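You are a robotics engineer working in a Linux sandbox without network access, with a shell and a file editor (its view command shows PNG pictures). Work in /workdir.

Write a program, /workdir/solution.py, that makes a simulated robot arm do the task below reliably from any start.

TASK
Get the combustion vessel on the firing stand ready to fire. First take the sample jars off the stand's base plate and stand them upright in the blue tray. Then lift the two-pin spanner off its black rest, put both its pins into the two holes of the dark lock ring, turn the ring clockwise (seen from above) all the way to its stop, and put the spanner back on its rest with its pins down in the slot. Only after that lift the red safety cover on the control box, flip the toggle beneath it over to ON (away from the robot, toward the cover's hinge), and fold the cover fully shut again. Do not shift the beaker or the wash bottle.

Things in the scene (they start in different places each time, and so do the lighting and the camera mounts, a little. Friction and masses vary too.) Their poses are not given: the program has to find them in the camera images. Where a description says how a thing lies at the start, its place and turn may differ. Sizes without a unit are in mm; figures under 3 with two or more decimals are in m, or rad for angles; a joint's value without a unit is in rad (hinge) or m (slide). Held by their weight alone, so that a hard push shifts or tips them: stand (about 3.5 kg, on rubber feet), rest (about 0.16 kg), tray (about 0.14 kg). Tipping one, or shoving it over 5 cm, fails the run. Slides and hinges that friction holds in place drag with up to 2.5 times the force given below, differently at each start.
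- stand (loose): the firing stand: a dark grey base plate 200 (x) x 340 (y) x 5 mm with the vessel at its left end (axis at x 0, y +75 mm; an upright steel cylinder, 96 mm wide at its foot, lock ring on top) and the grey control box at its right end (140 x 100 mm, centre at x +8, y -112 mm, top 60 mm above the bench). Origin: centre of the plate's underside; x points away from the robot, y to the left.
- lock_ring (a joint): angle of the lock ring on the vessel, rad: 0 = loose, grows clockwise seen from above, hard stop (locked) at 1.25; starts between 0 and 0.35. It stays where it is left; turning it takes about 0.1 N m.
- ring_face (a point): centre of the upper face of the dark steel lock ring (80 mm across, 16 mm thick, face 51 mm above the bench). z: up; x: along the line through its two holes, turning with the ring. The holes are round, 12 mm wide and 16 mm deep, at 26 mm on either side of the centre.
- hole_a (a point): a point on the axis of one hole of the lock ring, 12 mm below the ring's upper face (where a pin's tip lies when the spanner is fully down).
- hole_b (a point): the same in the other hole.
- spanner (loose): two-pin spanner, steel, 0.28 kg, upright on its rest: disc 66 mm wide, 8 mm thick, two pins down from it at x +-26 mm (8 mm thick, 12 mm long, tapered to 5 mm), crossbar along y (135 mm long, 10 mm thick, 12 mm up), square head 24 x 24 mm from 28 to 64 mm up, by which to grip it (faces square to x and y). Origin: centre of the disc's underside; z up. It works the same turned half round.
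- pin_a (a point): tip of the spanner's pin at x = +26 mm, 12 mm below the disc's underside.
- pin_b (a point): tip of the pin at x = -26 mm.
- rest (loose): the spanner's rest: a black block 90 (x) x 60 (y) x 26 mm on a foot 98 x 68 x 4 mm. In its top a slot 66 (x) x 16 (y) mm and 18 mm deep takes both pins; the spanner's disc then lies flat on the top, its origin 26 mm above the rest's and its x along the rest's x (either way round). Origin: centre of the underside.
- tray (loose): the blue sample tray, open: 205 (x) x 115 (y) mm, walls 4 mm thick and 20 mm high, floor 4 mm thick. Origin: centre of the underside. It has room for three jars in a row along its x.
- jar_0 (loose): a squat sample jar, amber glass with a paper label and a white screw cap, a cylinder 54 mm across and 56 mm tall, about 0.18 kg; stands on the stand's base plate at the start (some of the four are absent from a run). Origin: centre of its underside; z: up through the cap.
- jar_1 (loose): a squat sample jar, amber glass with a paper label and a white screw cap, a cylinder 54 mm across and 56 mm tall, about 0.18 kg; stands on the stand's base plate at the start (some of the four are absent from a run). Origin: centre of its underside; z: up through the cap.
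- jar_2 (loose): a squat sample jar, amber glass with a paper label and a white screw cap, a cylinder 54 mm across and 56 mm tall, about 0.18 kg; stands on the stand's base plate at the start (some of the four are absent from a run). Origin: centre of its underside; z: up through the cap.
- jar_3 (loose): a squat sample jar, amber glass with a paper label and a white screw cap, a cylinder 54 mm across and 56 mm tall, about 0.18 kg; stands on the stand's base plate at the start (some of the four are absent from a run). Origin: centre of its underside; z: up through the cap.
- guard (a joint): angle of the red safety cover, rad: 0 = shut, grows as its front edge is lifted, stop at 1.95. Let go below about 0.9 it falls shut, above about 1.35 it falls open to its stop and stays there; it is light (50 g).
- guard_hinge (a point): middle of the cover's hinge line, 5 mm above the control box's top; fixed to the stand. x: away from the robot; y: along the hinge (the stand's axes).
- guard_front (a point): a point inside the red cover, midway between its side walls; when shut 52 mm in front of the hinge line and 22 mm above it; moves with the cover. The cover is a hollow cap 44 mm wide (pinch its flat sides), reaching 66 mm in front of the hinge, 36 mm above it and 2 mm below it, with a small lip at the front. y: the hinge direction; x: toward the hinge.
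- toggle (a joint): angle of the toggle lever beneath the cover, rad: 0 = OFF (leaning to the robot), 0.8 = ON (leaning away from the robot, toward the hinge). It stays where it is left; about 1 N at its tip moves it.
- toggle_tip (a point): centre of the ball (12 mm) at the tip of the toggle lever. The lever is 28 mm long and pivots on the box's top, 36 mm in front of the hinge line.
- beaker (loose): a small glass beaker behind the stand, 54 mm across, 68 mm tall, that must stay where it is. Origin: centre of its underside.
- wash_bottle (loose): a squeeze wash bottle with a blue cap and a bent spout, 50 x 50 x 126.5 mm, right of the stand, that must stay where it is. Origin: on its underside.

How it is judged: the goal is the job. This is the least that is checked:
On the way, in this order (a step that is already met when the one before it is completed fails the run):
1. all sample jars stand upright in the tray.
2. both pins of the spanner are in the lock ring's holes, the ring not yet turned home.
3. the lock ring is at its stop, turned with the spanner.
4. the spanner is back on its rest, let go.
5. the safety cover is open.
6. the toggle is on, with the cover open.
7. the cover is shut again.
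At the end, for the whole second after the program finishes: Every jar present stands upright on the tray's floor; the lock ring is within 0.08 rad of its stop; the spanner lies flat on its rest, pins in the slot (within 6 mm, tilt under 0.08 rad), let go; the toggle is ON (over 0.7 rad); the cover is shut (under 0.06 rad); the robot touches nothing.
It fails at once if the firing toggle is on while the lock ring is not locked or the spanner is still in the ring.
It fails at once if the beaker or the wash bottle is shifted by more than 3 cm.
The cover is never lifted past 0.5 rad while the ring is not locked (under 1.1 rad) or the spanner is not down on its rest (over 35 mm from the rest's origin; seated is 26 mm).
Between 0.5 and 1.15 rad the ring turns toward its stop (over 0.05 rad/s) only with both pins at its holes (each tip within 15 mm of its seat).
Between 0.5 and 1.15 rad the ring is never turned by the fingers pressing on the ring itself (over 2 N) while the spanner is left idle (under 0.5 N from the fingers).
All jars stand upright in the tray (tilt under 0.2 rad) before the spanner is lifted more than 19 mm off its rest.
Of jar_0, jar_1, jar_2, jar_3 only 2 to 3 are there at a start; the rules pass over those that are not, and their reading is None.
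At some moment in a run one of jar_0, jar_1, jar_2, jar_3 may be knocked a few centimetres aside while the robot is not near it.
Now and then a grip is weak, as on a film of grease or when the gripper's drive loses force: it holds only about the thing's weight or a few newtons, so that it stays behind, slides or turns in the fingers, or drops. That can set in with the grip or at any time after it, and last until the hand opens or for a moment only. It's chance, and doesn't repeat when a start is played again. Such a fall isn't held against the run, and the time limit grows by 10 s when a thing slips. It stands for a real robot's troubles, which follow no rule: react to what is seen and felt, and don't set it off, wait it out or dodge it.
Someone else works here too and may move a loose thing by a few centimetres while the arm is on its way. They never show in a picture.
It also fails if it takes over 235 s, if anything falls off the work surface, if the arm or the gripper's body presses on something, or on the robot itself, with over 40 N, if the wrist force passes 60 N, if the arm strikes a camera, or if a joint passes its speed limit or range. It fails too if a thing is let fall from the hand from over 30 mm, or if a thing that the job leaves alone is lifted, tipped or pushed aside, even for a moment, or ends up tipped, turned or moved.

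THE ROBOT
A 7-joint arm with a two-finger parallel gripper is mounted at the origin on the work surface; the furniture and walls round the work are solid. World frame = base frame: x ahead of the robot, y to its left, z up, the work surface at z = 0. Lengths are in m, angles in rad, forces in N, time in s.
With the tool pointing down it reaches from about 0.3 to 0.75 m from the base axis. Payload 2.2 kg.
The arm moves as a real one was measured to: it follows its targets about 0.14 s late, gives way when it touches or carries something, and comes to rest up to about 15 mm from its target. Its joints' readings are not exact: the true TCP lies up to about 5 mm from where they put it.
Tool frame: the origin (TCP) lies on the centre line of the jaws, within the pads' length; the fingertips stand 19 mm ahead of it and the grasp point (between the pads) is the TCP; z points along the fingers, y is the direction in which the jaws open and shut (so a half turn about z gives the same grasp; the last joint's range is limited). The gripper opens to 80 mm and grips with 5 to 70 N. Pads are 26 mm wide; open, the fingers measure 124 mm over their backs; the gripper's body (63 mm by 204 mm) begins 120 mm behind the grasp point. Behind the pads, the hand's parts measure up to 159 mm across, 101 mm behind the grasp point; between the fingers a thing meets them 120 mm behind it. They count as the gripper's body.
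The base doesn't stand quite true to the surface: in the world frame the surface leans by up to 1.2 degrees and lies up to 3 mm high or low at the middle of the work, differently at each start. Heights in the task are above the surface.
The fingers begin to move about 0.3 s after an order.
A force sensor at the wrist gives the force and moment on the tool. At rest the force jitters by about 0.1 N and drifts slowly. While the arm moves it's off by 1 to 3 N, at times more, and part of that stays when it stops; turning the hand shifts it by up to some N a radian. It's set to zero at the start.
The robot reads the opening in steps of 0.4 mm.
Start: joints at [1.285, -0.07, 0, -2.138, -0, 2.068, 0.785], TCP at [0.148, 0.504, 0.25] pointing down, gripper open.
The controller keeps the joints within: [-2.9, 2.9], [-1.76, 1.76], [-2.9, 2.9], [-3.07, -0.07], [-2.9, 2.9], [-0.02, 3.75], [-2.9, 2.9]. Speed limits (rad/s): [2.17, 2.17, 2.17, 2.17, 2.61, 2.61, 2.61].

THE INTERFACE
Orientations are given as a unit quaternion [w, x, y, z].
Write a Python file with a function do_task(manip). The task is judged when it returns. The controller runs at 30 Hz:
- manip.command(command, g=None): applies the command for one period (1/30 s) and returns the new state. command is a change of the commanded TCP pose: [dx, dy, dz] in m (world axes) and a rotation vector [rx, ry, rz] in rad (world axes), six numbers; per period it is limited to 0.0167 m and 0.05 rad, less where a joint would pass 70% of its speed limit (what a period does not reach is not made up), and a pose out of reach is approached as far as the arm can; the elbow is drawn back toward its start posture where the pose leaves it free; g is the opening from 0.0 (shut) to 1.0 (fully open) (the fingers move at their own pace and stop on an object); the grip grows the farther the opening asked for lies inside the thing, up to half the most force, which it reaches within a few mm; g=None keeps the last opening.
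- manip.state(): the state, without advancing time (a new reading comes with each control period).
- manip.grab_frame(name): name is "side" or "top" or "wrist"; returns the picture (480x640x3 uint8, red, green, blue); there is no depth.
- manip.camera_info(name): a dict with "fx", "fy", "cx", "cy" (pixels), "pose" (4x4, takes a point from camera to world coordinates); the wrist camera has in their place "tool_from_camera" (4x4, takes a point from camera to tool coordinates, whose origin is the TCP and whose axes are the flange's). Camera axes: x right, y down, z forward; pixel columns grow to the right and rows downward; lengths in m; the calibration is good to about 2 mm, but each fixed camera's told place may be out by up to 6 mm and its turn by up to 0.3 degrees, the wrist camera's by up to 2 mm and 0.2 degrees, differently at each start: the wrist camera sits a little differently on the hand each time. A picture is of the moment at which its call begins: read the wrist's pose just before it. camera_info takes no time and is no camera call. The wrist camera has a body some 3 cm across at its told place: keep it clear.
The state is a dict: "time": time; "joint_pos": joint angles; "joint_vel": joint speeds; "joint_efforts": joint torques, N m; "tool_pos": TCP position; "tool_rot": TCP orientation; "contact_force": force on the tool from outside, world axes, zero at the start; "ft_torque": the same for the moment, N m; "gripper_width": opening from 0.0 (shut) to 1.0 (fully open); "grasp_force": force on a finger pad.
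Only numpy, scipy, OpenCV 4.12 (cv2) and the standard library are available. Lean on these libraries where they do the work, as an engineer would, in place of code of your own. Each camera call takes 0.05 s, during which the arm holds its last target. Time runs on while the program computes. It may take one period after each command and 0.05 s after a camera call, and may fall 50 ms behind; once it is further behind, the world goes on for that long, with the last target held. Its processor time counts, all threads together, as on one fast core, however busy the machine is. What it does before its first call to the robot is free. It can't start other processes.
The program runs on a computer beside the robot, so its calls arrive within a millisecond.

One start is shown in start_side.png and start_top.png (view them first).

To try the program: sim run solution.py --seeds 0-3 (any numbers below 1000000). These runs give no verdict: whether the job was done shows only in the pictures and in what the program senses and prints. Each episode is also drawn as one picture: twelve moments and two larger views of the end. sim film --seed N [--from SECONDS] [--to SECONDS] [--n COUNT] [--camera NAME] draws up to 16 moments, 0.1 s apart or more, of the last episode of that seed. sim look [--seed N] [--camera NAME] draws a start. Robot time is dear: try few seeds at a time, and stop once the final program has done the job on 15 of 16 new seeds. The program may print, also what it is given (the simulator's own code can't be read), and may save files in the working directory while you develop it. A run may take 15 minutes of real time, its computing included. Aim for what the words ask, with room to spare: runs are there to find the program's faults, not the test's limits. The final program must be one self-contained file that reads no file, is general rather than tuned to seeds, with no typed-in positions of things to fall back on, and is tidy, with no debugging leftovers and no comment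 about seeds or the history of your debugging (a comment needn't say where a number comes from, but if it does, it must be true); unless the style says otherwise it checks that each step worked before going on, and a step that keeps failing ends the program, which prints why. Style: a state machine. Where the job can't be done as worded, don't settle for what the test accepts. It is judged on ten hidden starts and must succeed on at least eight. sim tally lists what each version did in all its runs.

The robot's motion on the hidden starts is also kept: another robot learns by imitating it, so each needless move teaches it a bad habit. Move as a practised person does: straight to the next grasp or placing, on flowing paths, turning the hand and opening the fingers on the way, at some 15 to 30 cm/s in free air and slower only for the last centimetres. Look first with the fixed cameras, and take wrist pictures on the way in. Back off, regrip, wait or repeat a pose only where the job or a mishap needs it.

View /workdir/start_side.png

View /workdir/start_top.png

```bash
cd /workdir; ls -la; sim --help; sim run --help; sim look --help; sim film --help; nproc; python3 -c "import cv2,scipy,numpy;print(cv2.__version__,scipy.__version__,numpy.__version__)"; pip list 2>/dev/null
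```

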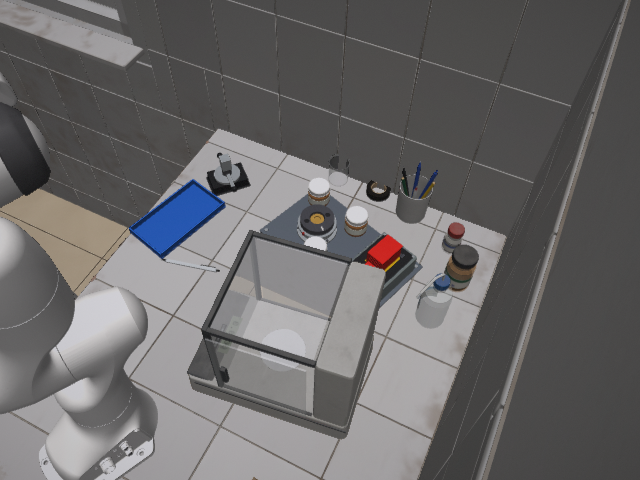

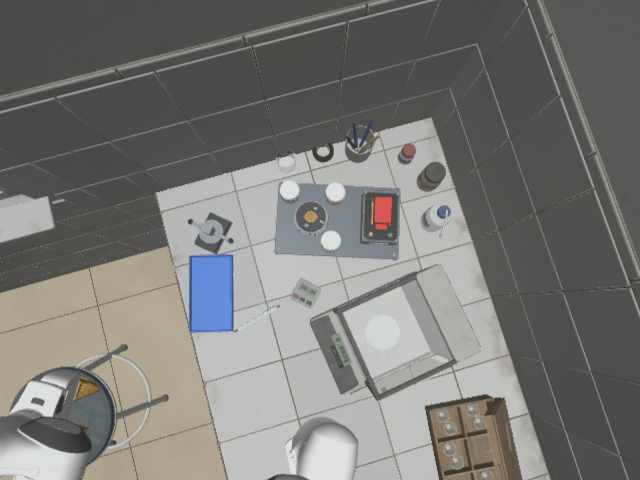

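```text
total 712
drwxr-xr-x  3 agent agent   4096 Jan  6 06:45 .
drwxr-xr-x 23 root  root    4096 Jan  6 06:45 ..
drwxr-xr-x  2 agent agent   4096 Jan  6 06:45 pics
-rw-r--r--  1 agent agent 384849 Jan  1  1970 start_side.png
-rw-r--r--  1 agent agent 331392 Jan  1  1970 start_top.png
usage: sim [-h] {run,look,film,tally} ...

positional arguments:
  {run,look,film,tally}

options:
  -h, --help            show this help message and exit
usage: sim run [-h] [--seeds SEEDS] [--film] program

positional arguments:
  program

options:
  -h, --help     show this help message and exit
  --seeds SEEDS
  --film
usage: sim look [-h] [--seed SEED] [--camera CAMERA]

options:
  -h, --help       show this help message and exit
  --seed SEED
  --camera CAMERA
usage: sim film [-h] [--seed SEED] [--from START] [--to STOP] [--n N]
                [--camera CAMERA]

options:
  -h, --help       show this help message and exit
  --seed SEED
  --from START
  --to STOP
  --n N
  --camera CAMERA
4
4.12.0 1.16.1 2.3.5
```

```bash
cd /workdir; mkdir -p d; cat > probe.py <<'E'
import numpy as np, cv2, pickle, os, glob
def do_task(m):
    n=len(glob.glob('d/p*.pkl'))
    D={'state':m.state()}
    for c in ['side','top','wrist']:
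        D[c]=m.grab_frame(c); D[c+'_i']=m.camera_info(c)
    print(D['state']); 
    for c in ['side','top','wrist']: print(c,D[c+'_i'])
    pickle.dump(D,open('d/p%d.pkl'%int.from_bytes(os.urandom(3),'big'),'wb'))
E
time sim run probe.py --seeds 0-1; ls d pics; sim tally
```

```text
seed 0: ran (1.45 s)
  peaks (forces smoothed over 0.04 s; joint_speed as a share of its limit): {'wrist_N': 0.02, 'joint_speed': 0.0}
  printed:
    {'time': 0.0, 'joint_pos': array([ 1.28499015e+00, -6.94412008e-02, -1.09595089e-03, -2.13750219e+00,
           -2.59871925e-07,  2.06787073e+00,  7.85018462e-01]), 'joint_vel': array([-0.00380935, -0.00172991, -0.00344636, -0.00067841,  0.00145987,
            0.00559475,  0.00061059]), 'joint_efforts': array([  0.04039411, -28.14467252,   0.02889913,  22.65514121,
             0.55805239,   2.40479245,  -0.03822297]), 'tool_pos': array([0.14860594, 0.50370399, 0.2499775 ]), 'tool_rot': array([ 2.66125943e-05,  8.00936131e-01,  5.98749783e-01, -9.89069636e-05]), 'contact_force': array([0., 0., 0.]), 'ft_torque': array([-0.00316353, -0.00204629, -0.00475845]), 'grasp_force': 0.0, 'gripper_width': 1.0012173913043478}
    side {'fx': 589.0919940125781, 'fy': 589.0919940125781, 'cx': 311.4298255859848, 'cy': 230.40356976091854, 'pose': array([[ 0.62005204, -0.63957574,  0.45439888, -0.06533981],
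           [-0.78417319, -0.48701727,  0.38456026, -0.52664735],
           [-0.02465531, -0.59477479, -0.8035142 ,  1.13667568],
           [ 0.        ,  0.        ,  0.        ,  1.        ]])}
    top {'fx': 515.0144250222024, 'fy': 515.0144250222024, 'cx': 326.33108314847374, 'cy': 236.83916297740686, 'pose': array([[ 2.63203925e-03, -9.90290537e-01,  1.38988215e-01,
             3.68466353e-01],
           [-9.99955750e-01, -1.35109371e-03,  9.30976392e-03,
            -6.03910829e-03],
           [-9.03158502e-03, -1.39006568e-01, -9.90250274e-01,
             1.38492917e+00],
           [ 0.00000000e+00,  0.00000000e+00,  0.00000000e+00,
             1.00000000e+00]])}
    wrist {'fx': 504.97068842653647, 'fy': 504.97068842653647, 'cx': 316.6332126303558, 'cy': 242.88101468873487, 'tool_from_camera': array([[ 1.00710849e-03, -9.63212535e-01, -2.68738903e-01,
             7.93945728e-02],
           [ 9.99999488e-01,  9.95817192e-04,  1.78330624e-04,
             1.78545398e-02],
           [ 9.58445276e-05, -2.68738945e-01,  9.63213045e-01,
            -1.65857023e-01],
           [ 0.00000000e+00,  0.00000000e+00,  0.00000000e+00,
             1.00000000e+00]])}
seed 1: ran (1.45 s)
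  peaks (forces smoothed over 0.04 s; joint_speed as a share of its limit): {'wrist_N': 0.03, 'joint_speed': 0.0}
  printed:
    {'time': 0.0, 'joint_pos': array([ 1.28500197e+00, -6.94347810e-02, -1.10606141e-03, -2.13751620e+00,
            3.21686443e-06,  2.06790432e+00,  7.84994913e-01]), 'joint_vel': array([-3.28936128e-03, -8.50347146e-05,  4.12224860e-03,  2.50804956e-03,
            1.97621941e-03,  2.68835119e-03,  1.71333703e-03]), 'joint_efforts': array([ -0.31474557, -27.69962663,  -0.34259128,  22.76727538,
             0.55859118,   2.44201963,  -0.03780358]), 'tool_pos': array([0.14860533, 0.50370799, 0.24997057]), 'tool_rot': array([ 2.11701096e-05,  8.00929060e-01,  5.98759243e-01, -9.47601856e-05]), 'contact_force': array([0., 0., 0.]), 'ft_torque': array([ 0.00469569, -0.01074351,  0.00317858]), 'grasp_force': 0.0, 'gripper_width': 1.0012173913043478}
    side {'fx': 589.0919940125781, 'fy': 589.0919940125781, 'cx': 311.4298255859848, 'cy': 230.40356976091854, 'pose': array([[ 0.62868052, -0.65281267,  0.4226067 , -0.02880291],
           [-0.77751317, -0.51695491,  0.35809341, -0.50769222],
           [-0.0152993 , -0.55370863, -0.83256993,  1.17268857],
           [ 0.        ,  0.        ,  0.        ,  1.        ]])}
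    top {'fx': 515.0144250222024, 'fy': 515.0144250222024, 'cx': 326.33108314847374, 'cy': 236.83916297740686, 'pose': array([[-1.91072017e-02, -9.94957738e-01,  9.84581865e-02,
             3.90597520e-01],
           [-9.99800086e-01,  1.84337719e-02, -7.74499225e-03,
             1.96480501e-04],
           [ 5.89098421e-03, -9.85864884e-02, -9.95111049e-01,
             1.38012947e+00],
           [ 0.00000000e+00,  0.00000000e+00,  0.00000000e+00,
             1.00000000e+00]])}
    wrist {'fx': 504.97068842653647, 'fy': 504.97068842653647, 'cx': 316.6332126303558, 'cy': 242.88101468873487, 'tool_from_camera': array([[ 1.00710849e-03, -9.63212535e-01, -2.68738903e-01,
             7.93946385e-02],
           [ 9.99999488e-01,  9.95817192e-04,  1.78330624e-04,
             1.78536329e-02],
           [ 9.58445276e-05, -2.68738945e-01,  9.63213045e-01,
            -1.65855784e-01],
           [ 0.00000000e+00,  0.00000000e+00,  0.00000000e+00,
             1.00000000e+00]])}
2 run
d:
p1594475.pkl
p3074904.pkl

pics:
version 1, probe.py: 2 runs, on seeds 0-1; peak wrist force 0 N, highest fall 0 mm, largest shift of a thing to be left alone 0 mm
The program as it stands hasn't run.

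real	0m10.984s
user	0m0.049s
sys	0m0.011s
```

```bash
cd /workdir; ls -la pics . ; for s in 2 3; do sim look --seed $s --camera top; done; sim look --seed 2; ls -la pics
```

```text
.:
total 720
drwxr-xr-x  4 agent agent   4096 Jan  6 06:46 .
drwxr-xr-x 23 root  root    4096 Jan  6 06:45 ..
drwxr-xr-x  2 agent agent   4096 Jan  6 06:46 d
drwxr-xr-x  2 agent agent   4096 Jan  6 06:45 pics
-rw-r--r--  1 agent agent    369 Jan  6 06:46 probe.py
-rw-r--r--  1 agent agent 384849 Jan  1  1970 start_side.png
-rw-r--r--  1 agent agent 331392 Jan  1  1970 start_top.png

pics:
total 8
drwxr-xr-x 2 agent agent 4096 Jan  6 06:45 .
drwxr-xr-x 4 agent agent 4096 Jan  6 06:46 ..
picture: /workdir/pics/look_1.png
picture: /workdir/pics/look_2.png
picture: /workdir/pics/look_3.png
total 1048
drwxr-xr-x 2 agent agent   4096 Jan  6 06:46 .
drwxr-xr-x 4 agent agent   4096 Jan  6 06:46 ..
-rw-r--r-- 1 agent agent 342042 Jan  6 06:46 look_1.png
-rw-r--r-- 1 agent agent 333853 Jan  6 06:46 look_2.png
-rw-r--r-- 1 agent agent 383385 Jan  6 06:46 look_3.png
```

```bash
cd /workdir; rm d/*; cat > probe.py <<'E'
import numpy as np, cv2, pickle, os, glob, time
def do_task(m):
    D={'state':m.state()}
    for c in ['side','top','wrist']:
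        D[c]=m.grab_frame(c); D[c+'_i']=m.camera_info(c)
    n=int.from_bytes(os.urandom(3),'big')
    print('id',n)
    pickle.dump(D,open('d/p%d.pkl'%n,'wb'))
E
sim run probe.py --seeds 0-11 | awk '/^seed/{s=$2; sub(":","",s)} /id /{print "mv d/p"$2".pkl d/s"s".pkl"}' | sh; ls d
cat > v.py <<'E'
import pickle,cv2,numpy as np
for cam in ['top','side']:
    ims=[pickle.load(open(f'd/s{i}.pkl','rb'))[cam][:,:,::-1] for i in range(12)]
    if cam=='top': ims=[cv2.resize(i[90:390,140:500],None,fx=1.5,fy=1.5,interpolation=cv2.INTER_CUBIC) for i in ims]
    else: ims=[cv2.resize(i[90:390,110:510],None,fx=1.35,fy=1.35,interpolation=cv2.INTER_CUBIC) for i in ims]
    cv2.imwrite(f'pics/{cam}.png',np.vstack([np.hstack(ims[i*3:i*3+3]) for i in range(4)]))
cv2.imwrite('pics/w.png',pickle.load(open(f'd/s0.pkl','rb'))['wrist'][:,:,::-1])
E
python3 v.py
```

View /workdir/pics/top.png

View /workdir/pics/side.png

View /workdir/pics/w.png

```text
s0.pkl
s1.pkl
s10.pkl
s11.pkl
s2.pkl
s3.pkl
s4.pkl
s5.pkl
s6.pkl
s7.pkl
s8.pkl
s9.pkl
```

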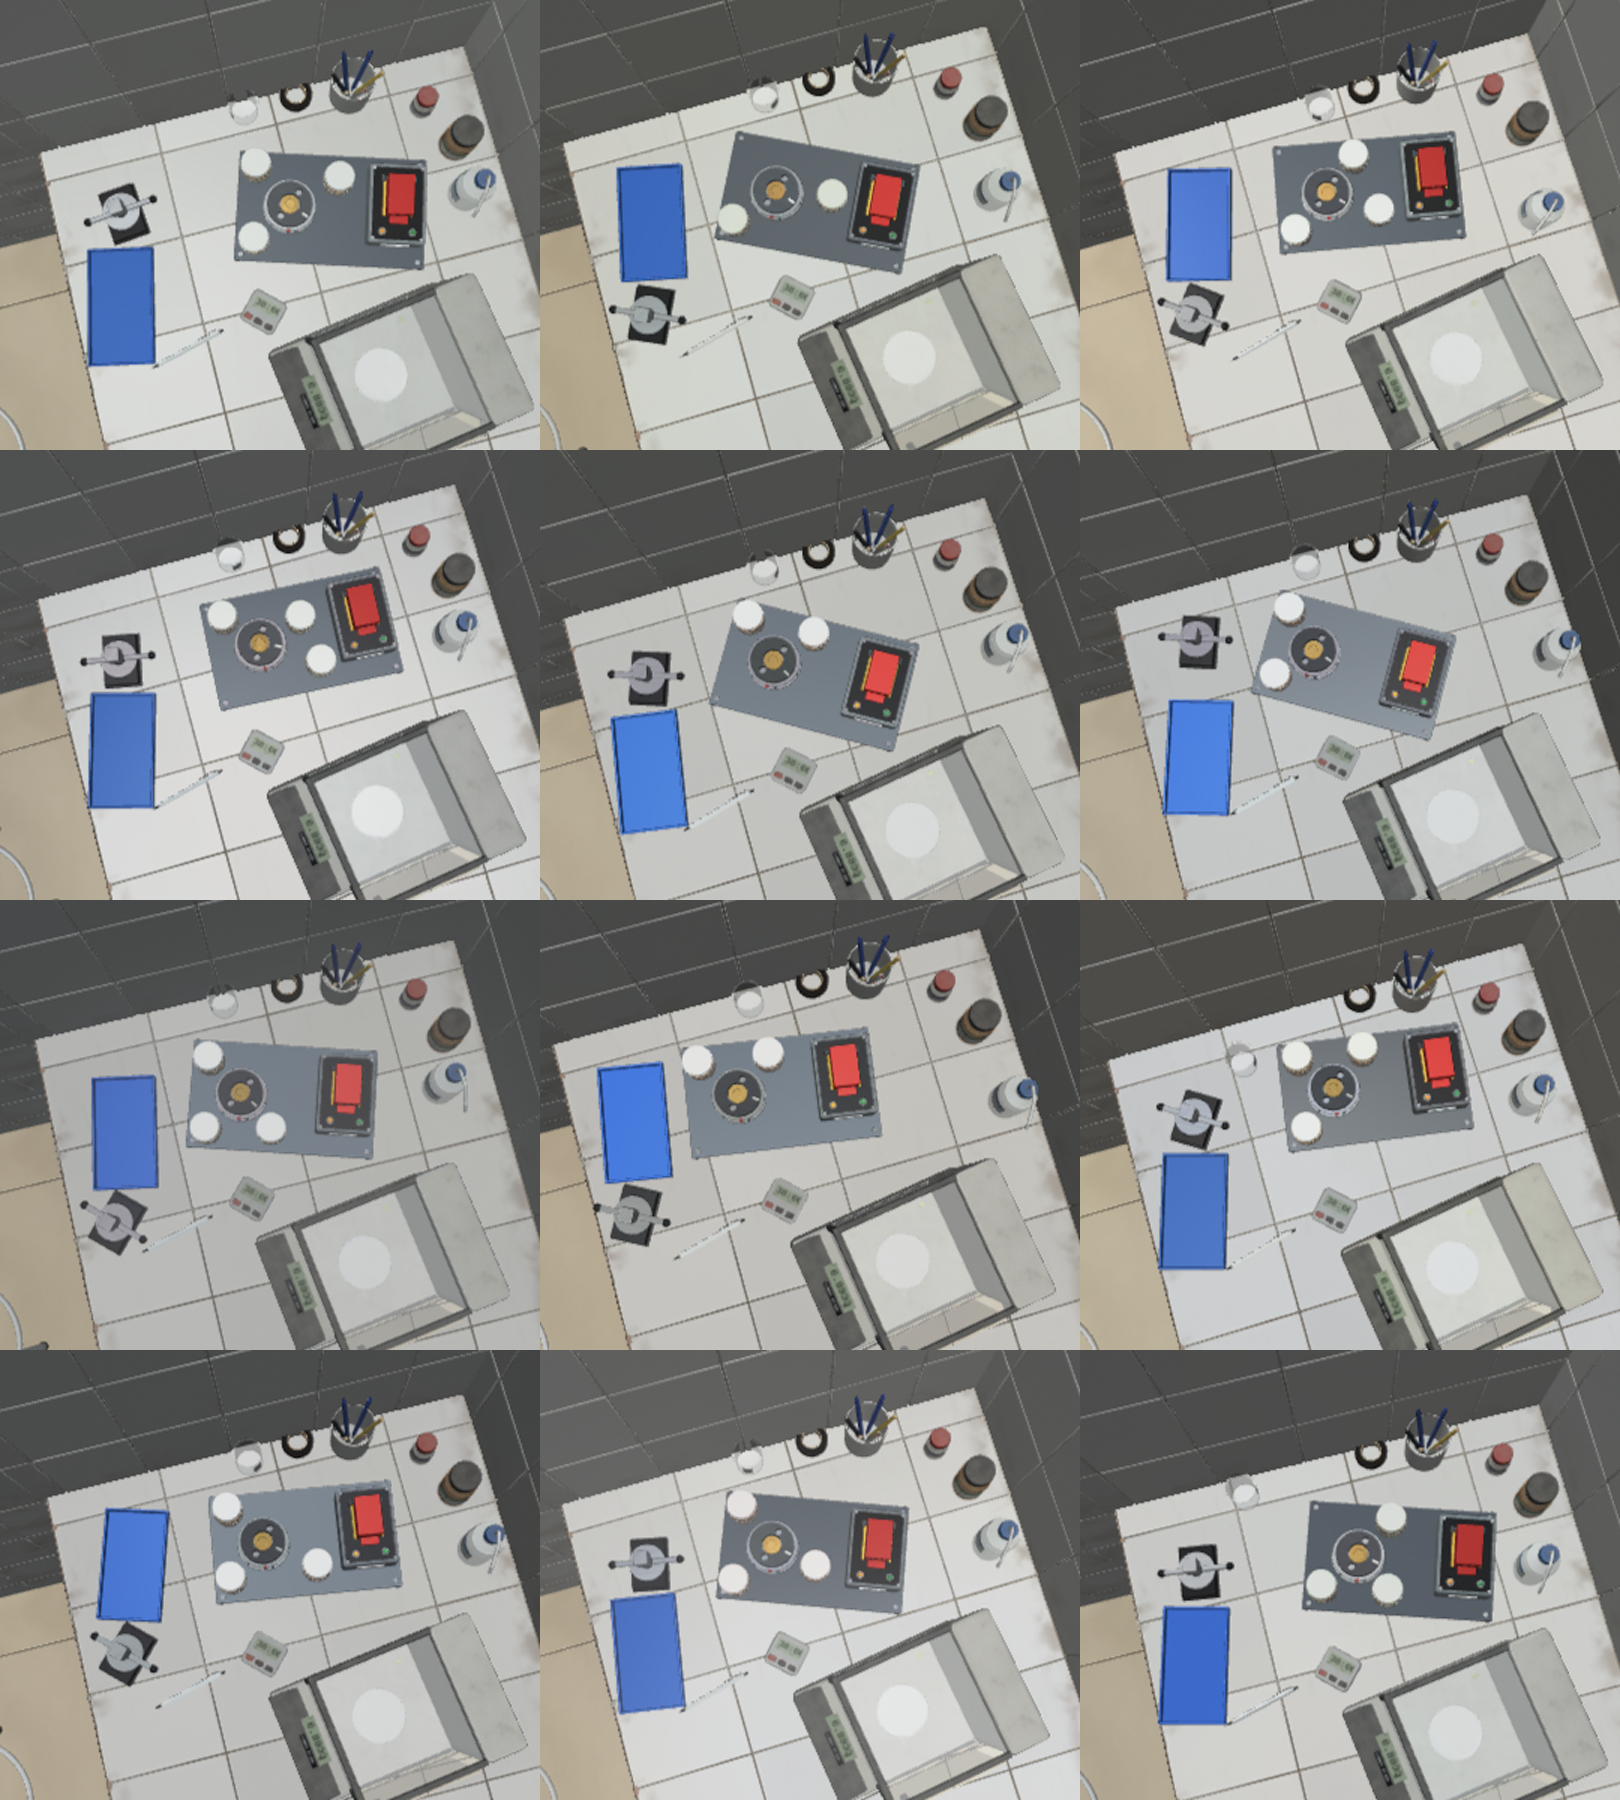

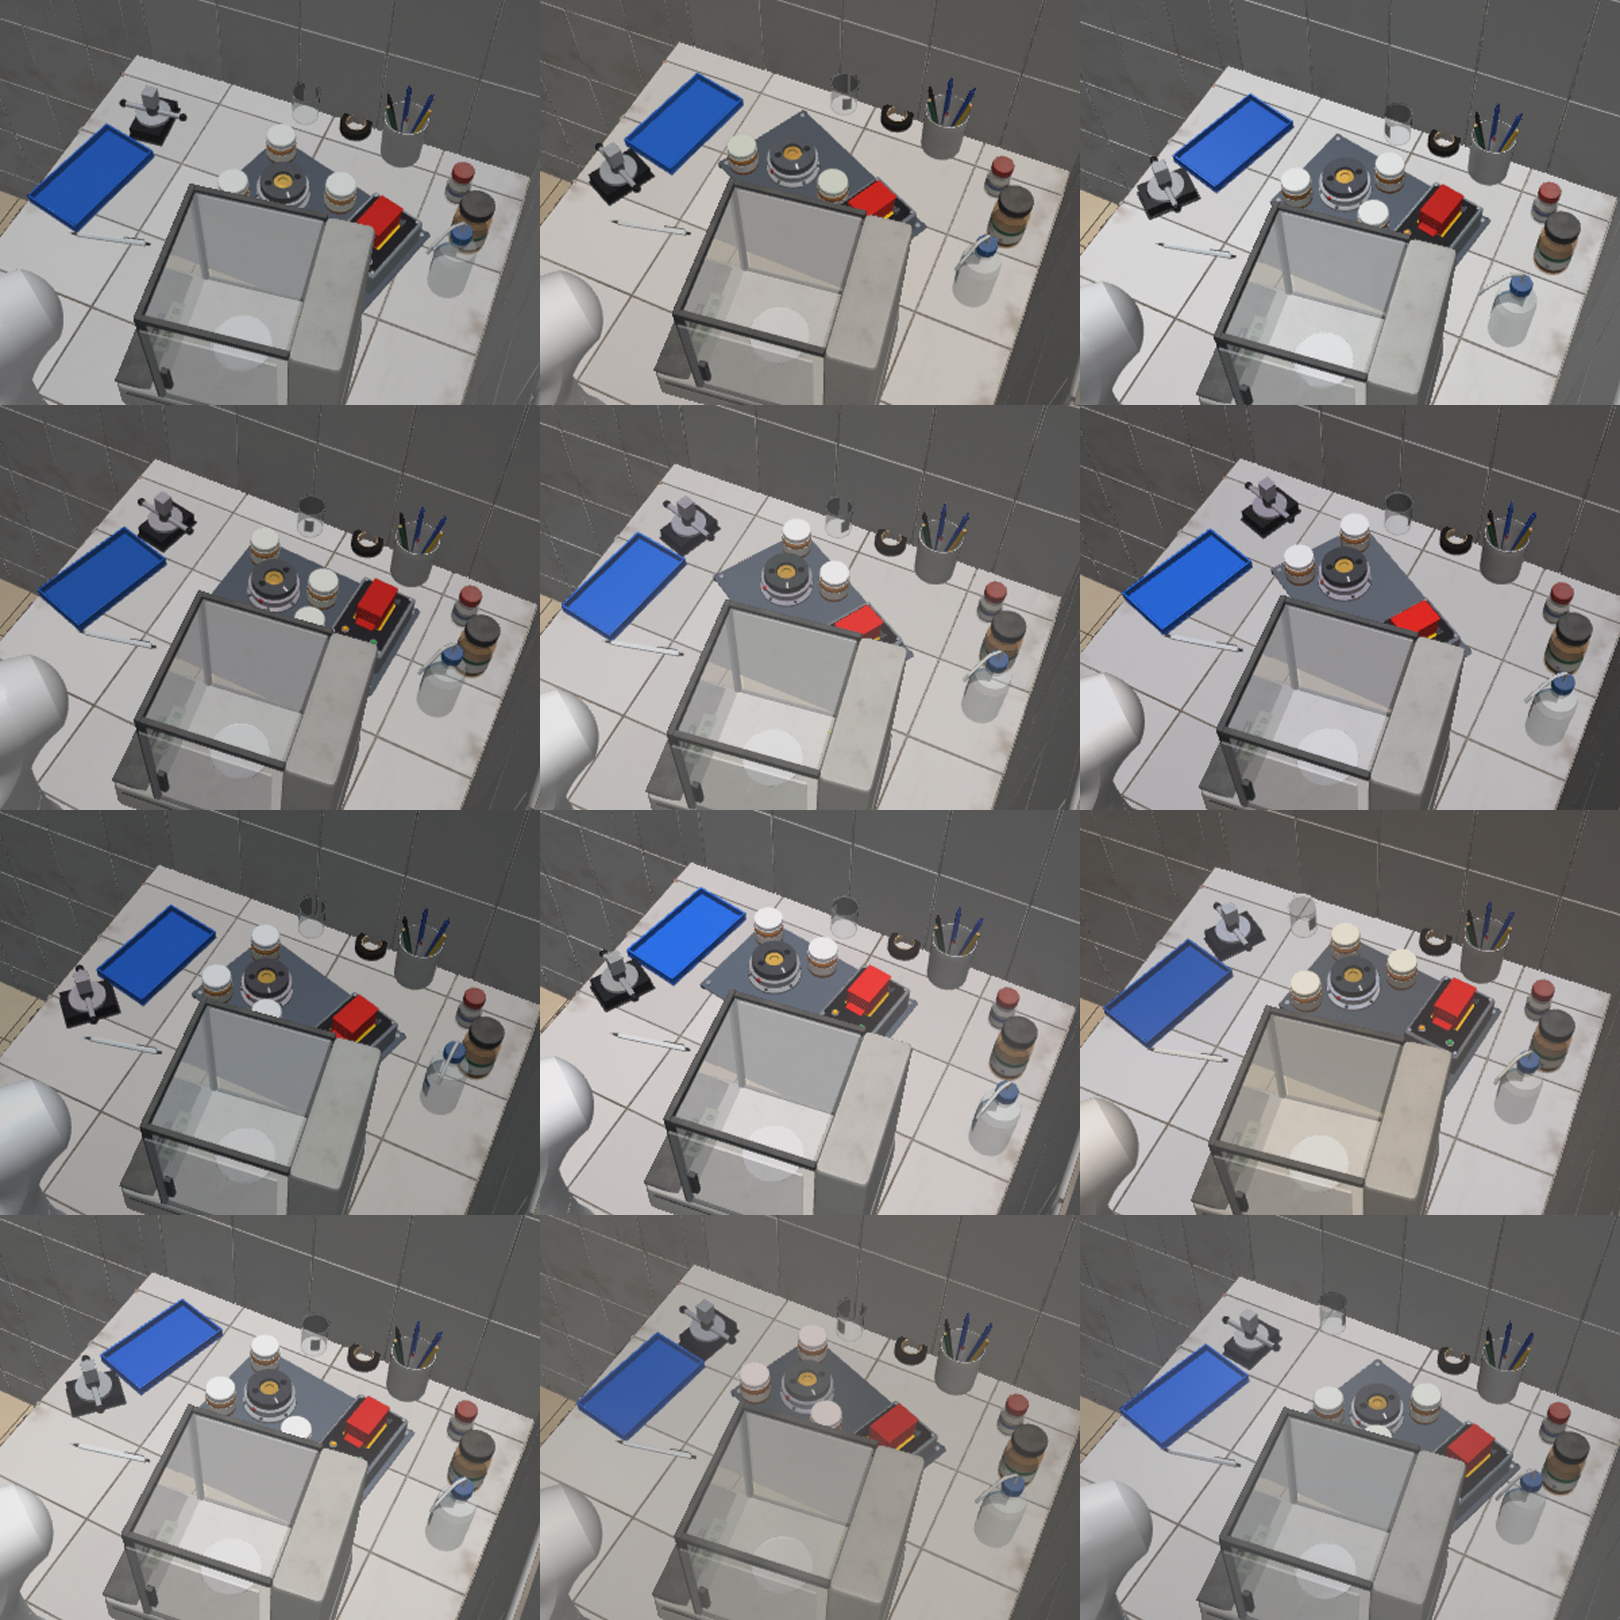

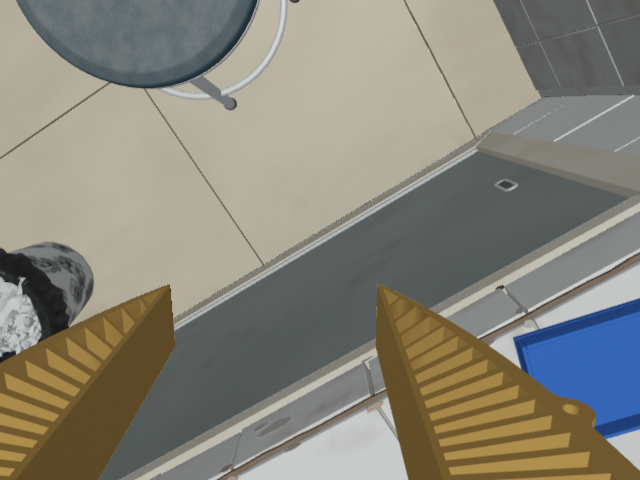

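```bash
cd /workdir; cat > g.py <<'E'
import pickle,cv2,numpy as np
def L(i): return pickle.load(open(f'd/s{i}.pkl','rb'))
def ray(ci,uv):
    T=ci['pose']; d=T[:3,:3]@np.array([(uv[0]-ci['cx'])/ci['fx'],(uv[1]-ci['cy'])/ci['fy'],1]); return T[:3,3],d/np.linalg.norm(d)
def onz(ci,uv,z):
    o,d=ray(ci,uv); return o+d*(z-o[2])/d[2]
def tri(rs):
    A=sum(np.eye(3)-np.outer(d,d) for o,d in rs); b=sum((np.eye(3)-np.outer(d,d))@o for o,d in rs); p=np.linalg.solve(A,b)
    return p,[np.linalg.norm(np.cross(p-o,d)) for o,d in rs]
E
python3 -c "
from g import *
D=L(0)
cv2.imwrite('pics/a.png',cv2.resize(D['top'][100:420,140:520,::-1],None,fx=4,fy=4,interpolation=cv2.INTER_CUBIC))
cv2.imwrite('pics/b.png',cv2.resize(D['side'][100:450,120:520,::-1],None,fx=4,fy=4,interpolation=cv2.INTER_CUBIC))
"
```

View /workdir/pics/a.png

View /workdir/pics/b.png

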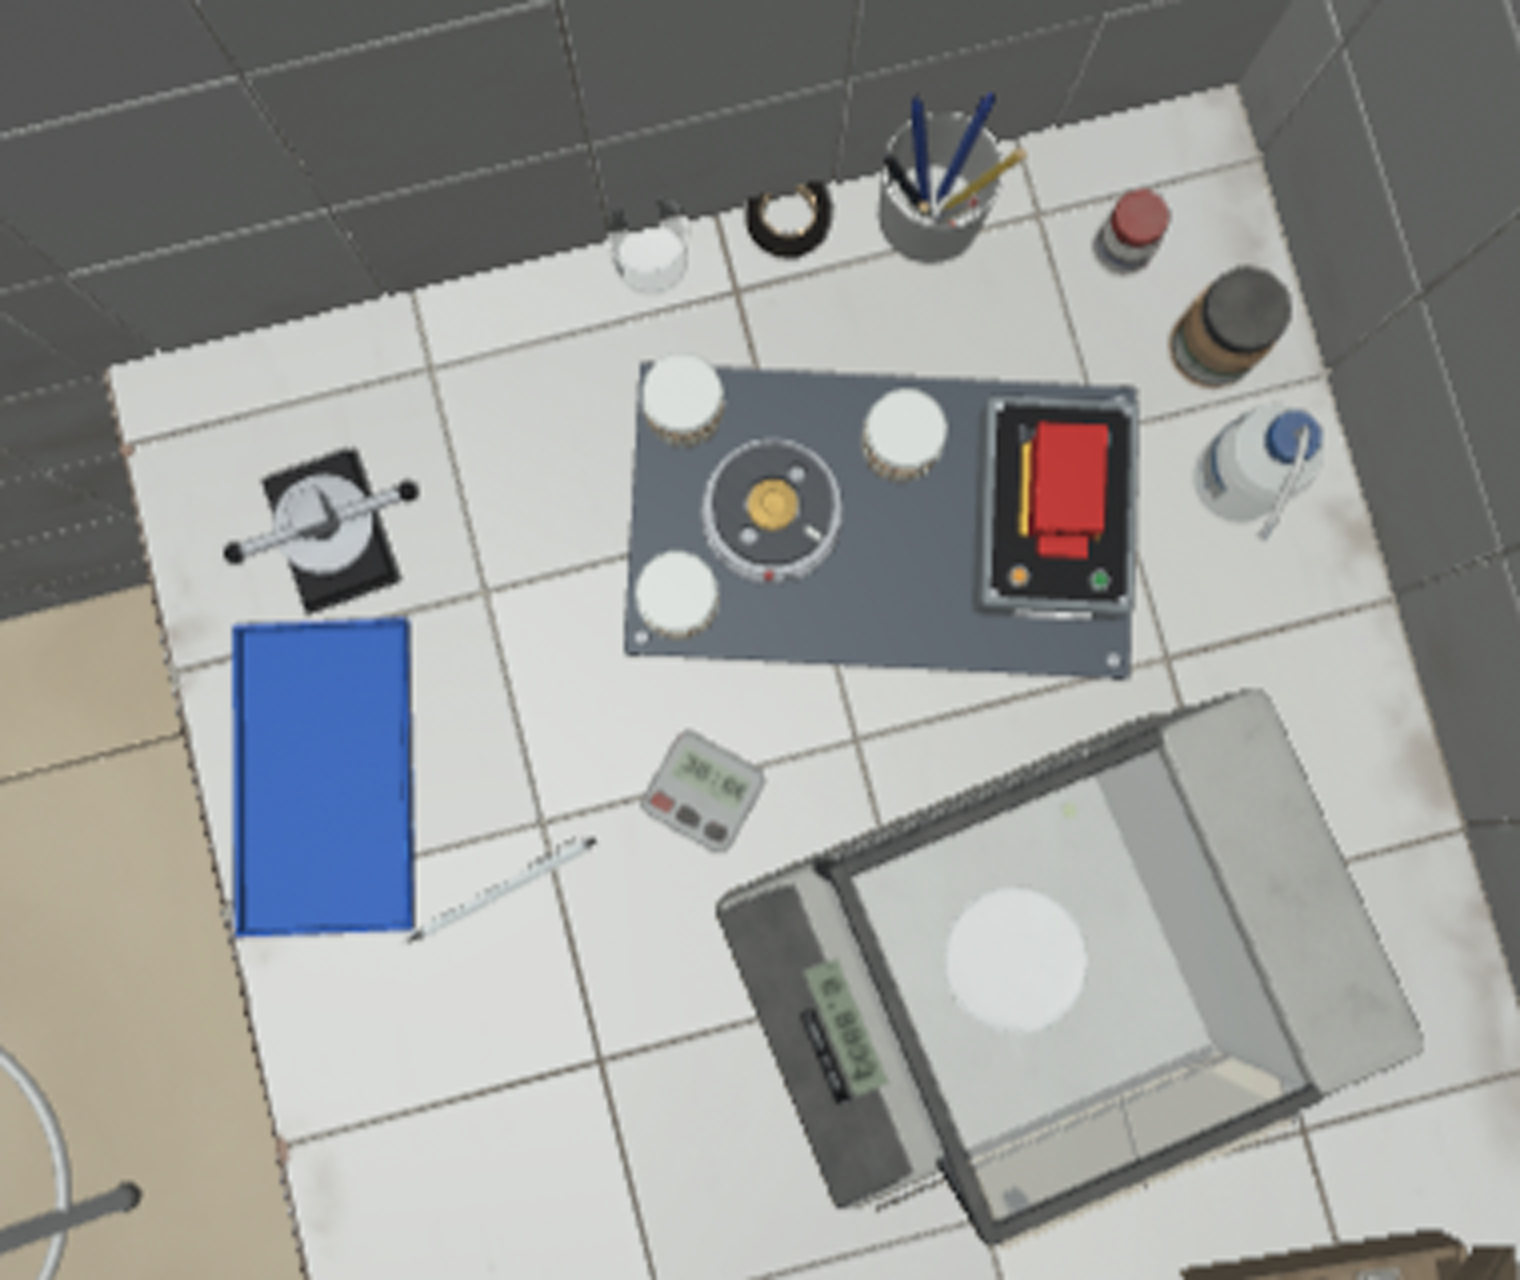

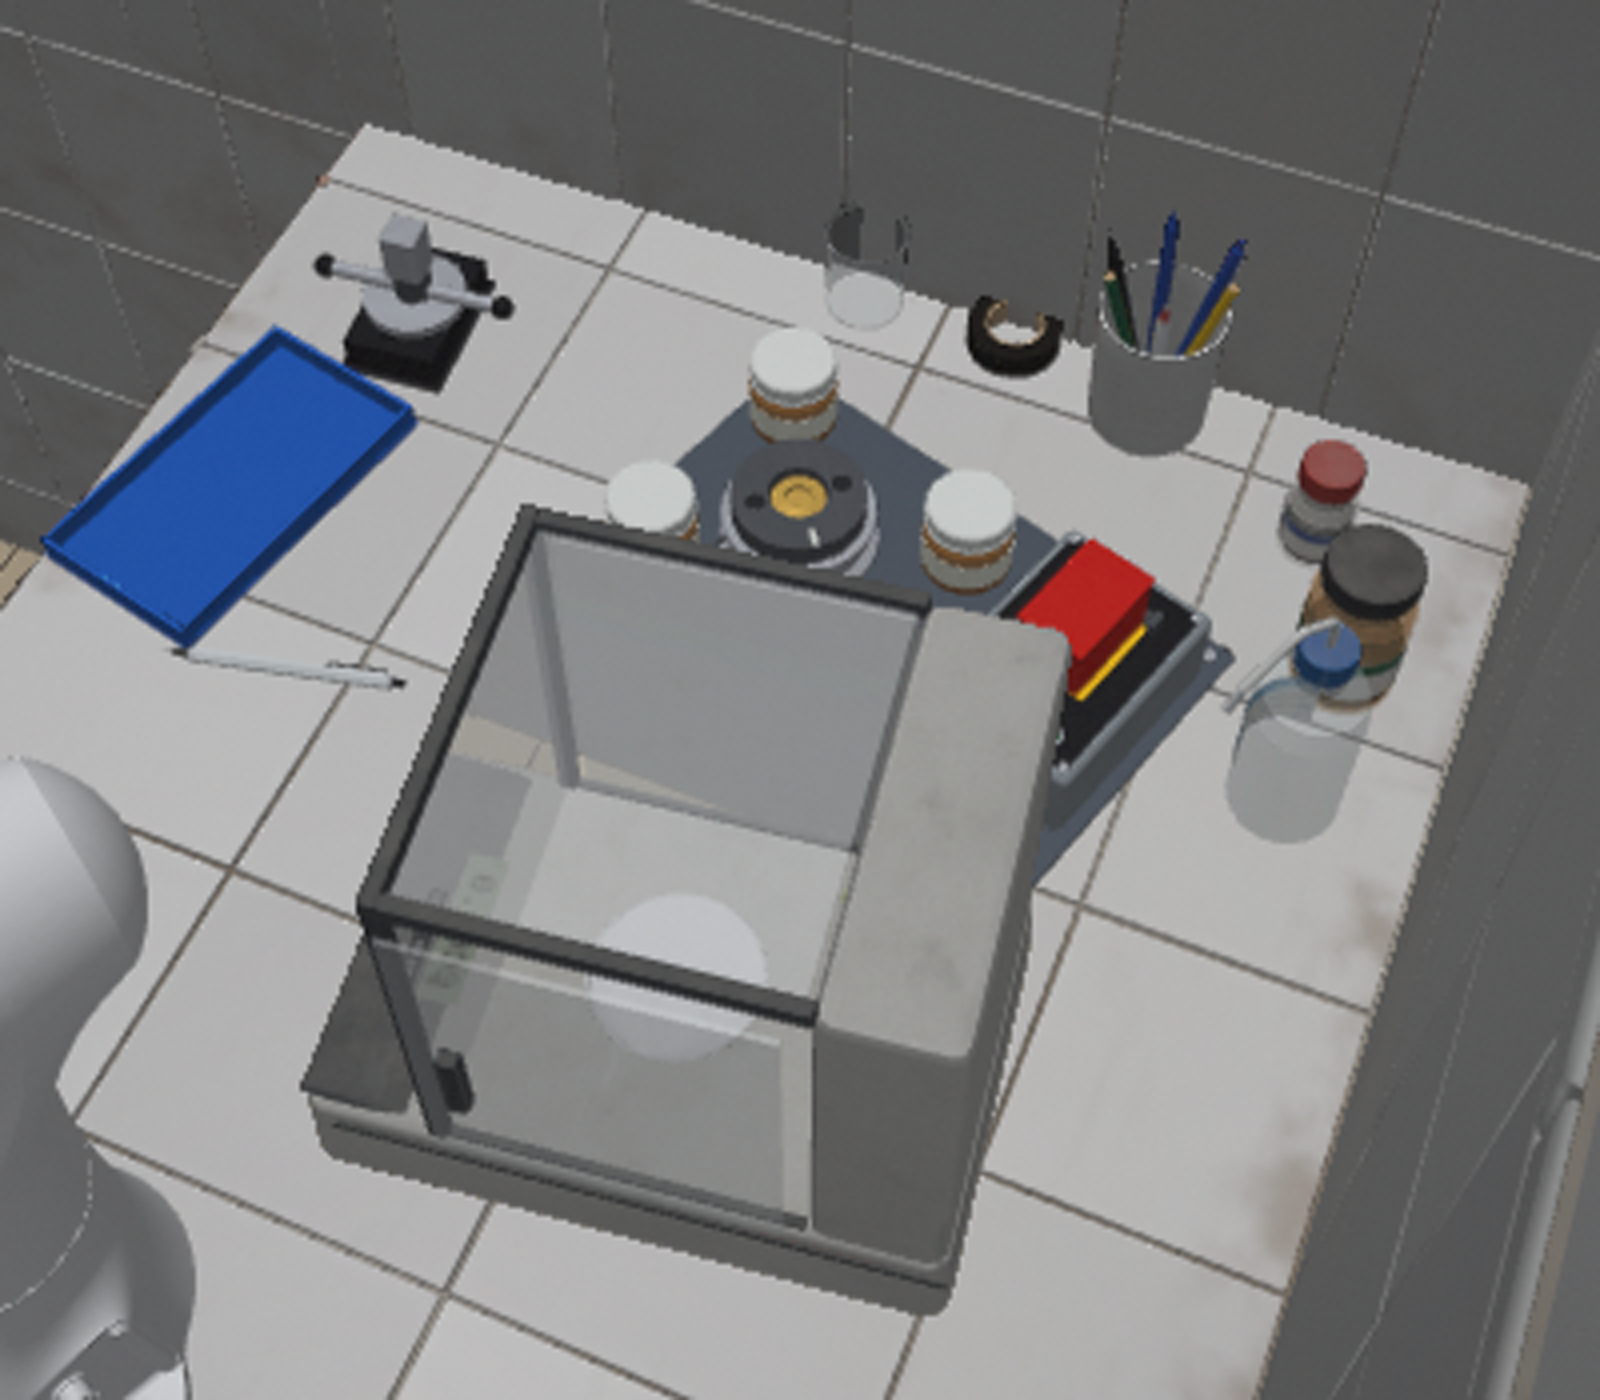

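```bash
cd /workdir; python3 -c "
from g import *
np.set_printoptions(precision=3,suppress=True)
D=L(0)
t=lambda u,v:(140+(u+.5)/4-.5,100+(v+.5)/4-.5); s=lambda u,v:(120+(u+.5)/4-.5,100+(v+.5)/4-.5)
for n,a,b in [('bal far-left',(815,862),(525,507)),('bal near-left',(990,1243),(360,908)),('bal far-right',(1262,688),(1070,632)),('near right',(1425,1050),(968,1060)),('pen',(917,97),(1173,213)),('pen2',(993,95),(1243,240)),('jar',(1247,308),(1375,565)),('wash',(1303,428),(1337,622)),('corner',(110,368),(365,125)),('corner2',(1235,85),(1528,487)),('brass',(772,504),(798,495)),('cap',(682,393),(793,360)),('ball',(408,490),(502,307)),('ball',(233,552),(324,265)),('cover',(1037,423),(1093,540)),('cover',(1108,425),(1153,580)),('beaker',(650,262),(863,300))]:
    print(n,*tri([ray(D['top_i'],t(*a)),ray(D['side_i'],s(*b))]))
for n,a,z in [('lip',(1063,558),.065),('cov front',(1068,533),.1),('stand',(641,362),0.005),('stand',(1137,387),.005),('stand',(1130,679),.005),('stand',(626,654),.005),('tray',(234,626),.02),('tray',(413,930),.02),('timer',(703,790),.02),('bal',(718,905),.05)]: print(n,onz(D['top_i'],t(*a),z))
"
```

```text
bal far-left [ 0.355 -0.031  0.292] [np.float64(0.0016477842636168397), np.float64(0.0016477842636169518)]
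bal near-left [ 0.163 -0.118  0.302] [np.float64(0.003023977599705854), np.float64(0.0030239775997058433)]
bal far-right [ 0.445 -0.265  0.297] [np.float64(0.0030813904892797823), np.float64(0.0030813904892799016)]
near right [ 0.26  -0.344  0.296] [np.float64(0.00257306048880998), np.float64(0.002573060488810047)]
pen [ 0.829 -0.097  0.131] [np.float64(0.005546302302497249), np.float64(0.005546302302497234)]
pen2 [ 0.828 -0.145  0.14 ] [np.float64(0.005401587132256808), np.float64(0.005401587132257114)]
jar [ 0.702 -0.31   0.099] [np.float64(0.004656206175997595), np.float64(0.004656206175997832)]
wash [ 0.611 -0.326  0.165] [np.float64(0.003990543528068098), np.float64(0.003990543528067954)]
corner [ 0.685  0.452 -0.005] [np.float64(0.005493597710692805), np.float64(0.0054935977106927115)]
corner2 [ 0.891 -0.332 -0.011] [np.float64(0.005916664394107411), np.float64(0.00591666439410743)]
brass [ 0.584 -0.007  0.043] [np.float64(0.004175262793402187), np.float64(0.004175262793402126)]
cap [0.656 0.052 0.054] [np.float64(0.004313094205353979), np.float64(0.004313094205353933)]
ball [0.594 0.235 0.033] [np.float64(0.004754903963470756), np.float64(0.004754903963470818)]
ball [0.552 0.351 0.033] [np.float64(0.004812020639585308), np.float64(0.004812020639585224)]
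cover [ 0.629 -0.177  0.089] [np.float64(0.0035959284061715556), np.float64(0.003595928406171646)]
cover [ 0.626 -0.22   0.093] [np.float64(0.005690073399272214), np.float64(0.005690073399272144)]
beaker [ 0.761  0.078 -0.002] [np.float64(0.004497587168120215), np.float64(0.004497587168120189)]
lip [ 0.548 -0.198  0.065]
cov front [ 0.559 -0.196  0.1  ]
stand [0.691 0.08  0.005]
stand [ 0.674 -0.259  0.005]
stand [ 0.475 -0.25   0.005]
stand [0.491 0.088 0.005]
tray [0.508 0.349 0.02 ]
tray [0.308 0.224 0.02 ]
timer [0.4   0.035 0.02 ]
bal [0.326 0.024 0.05 ]
```

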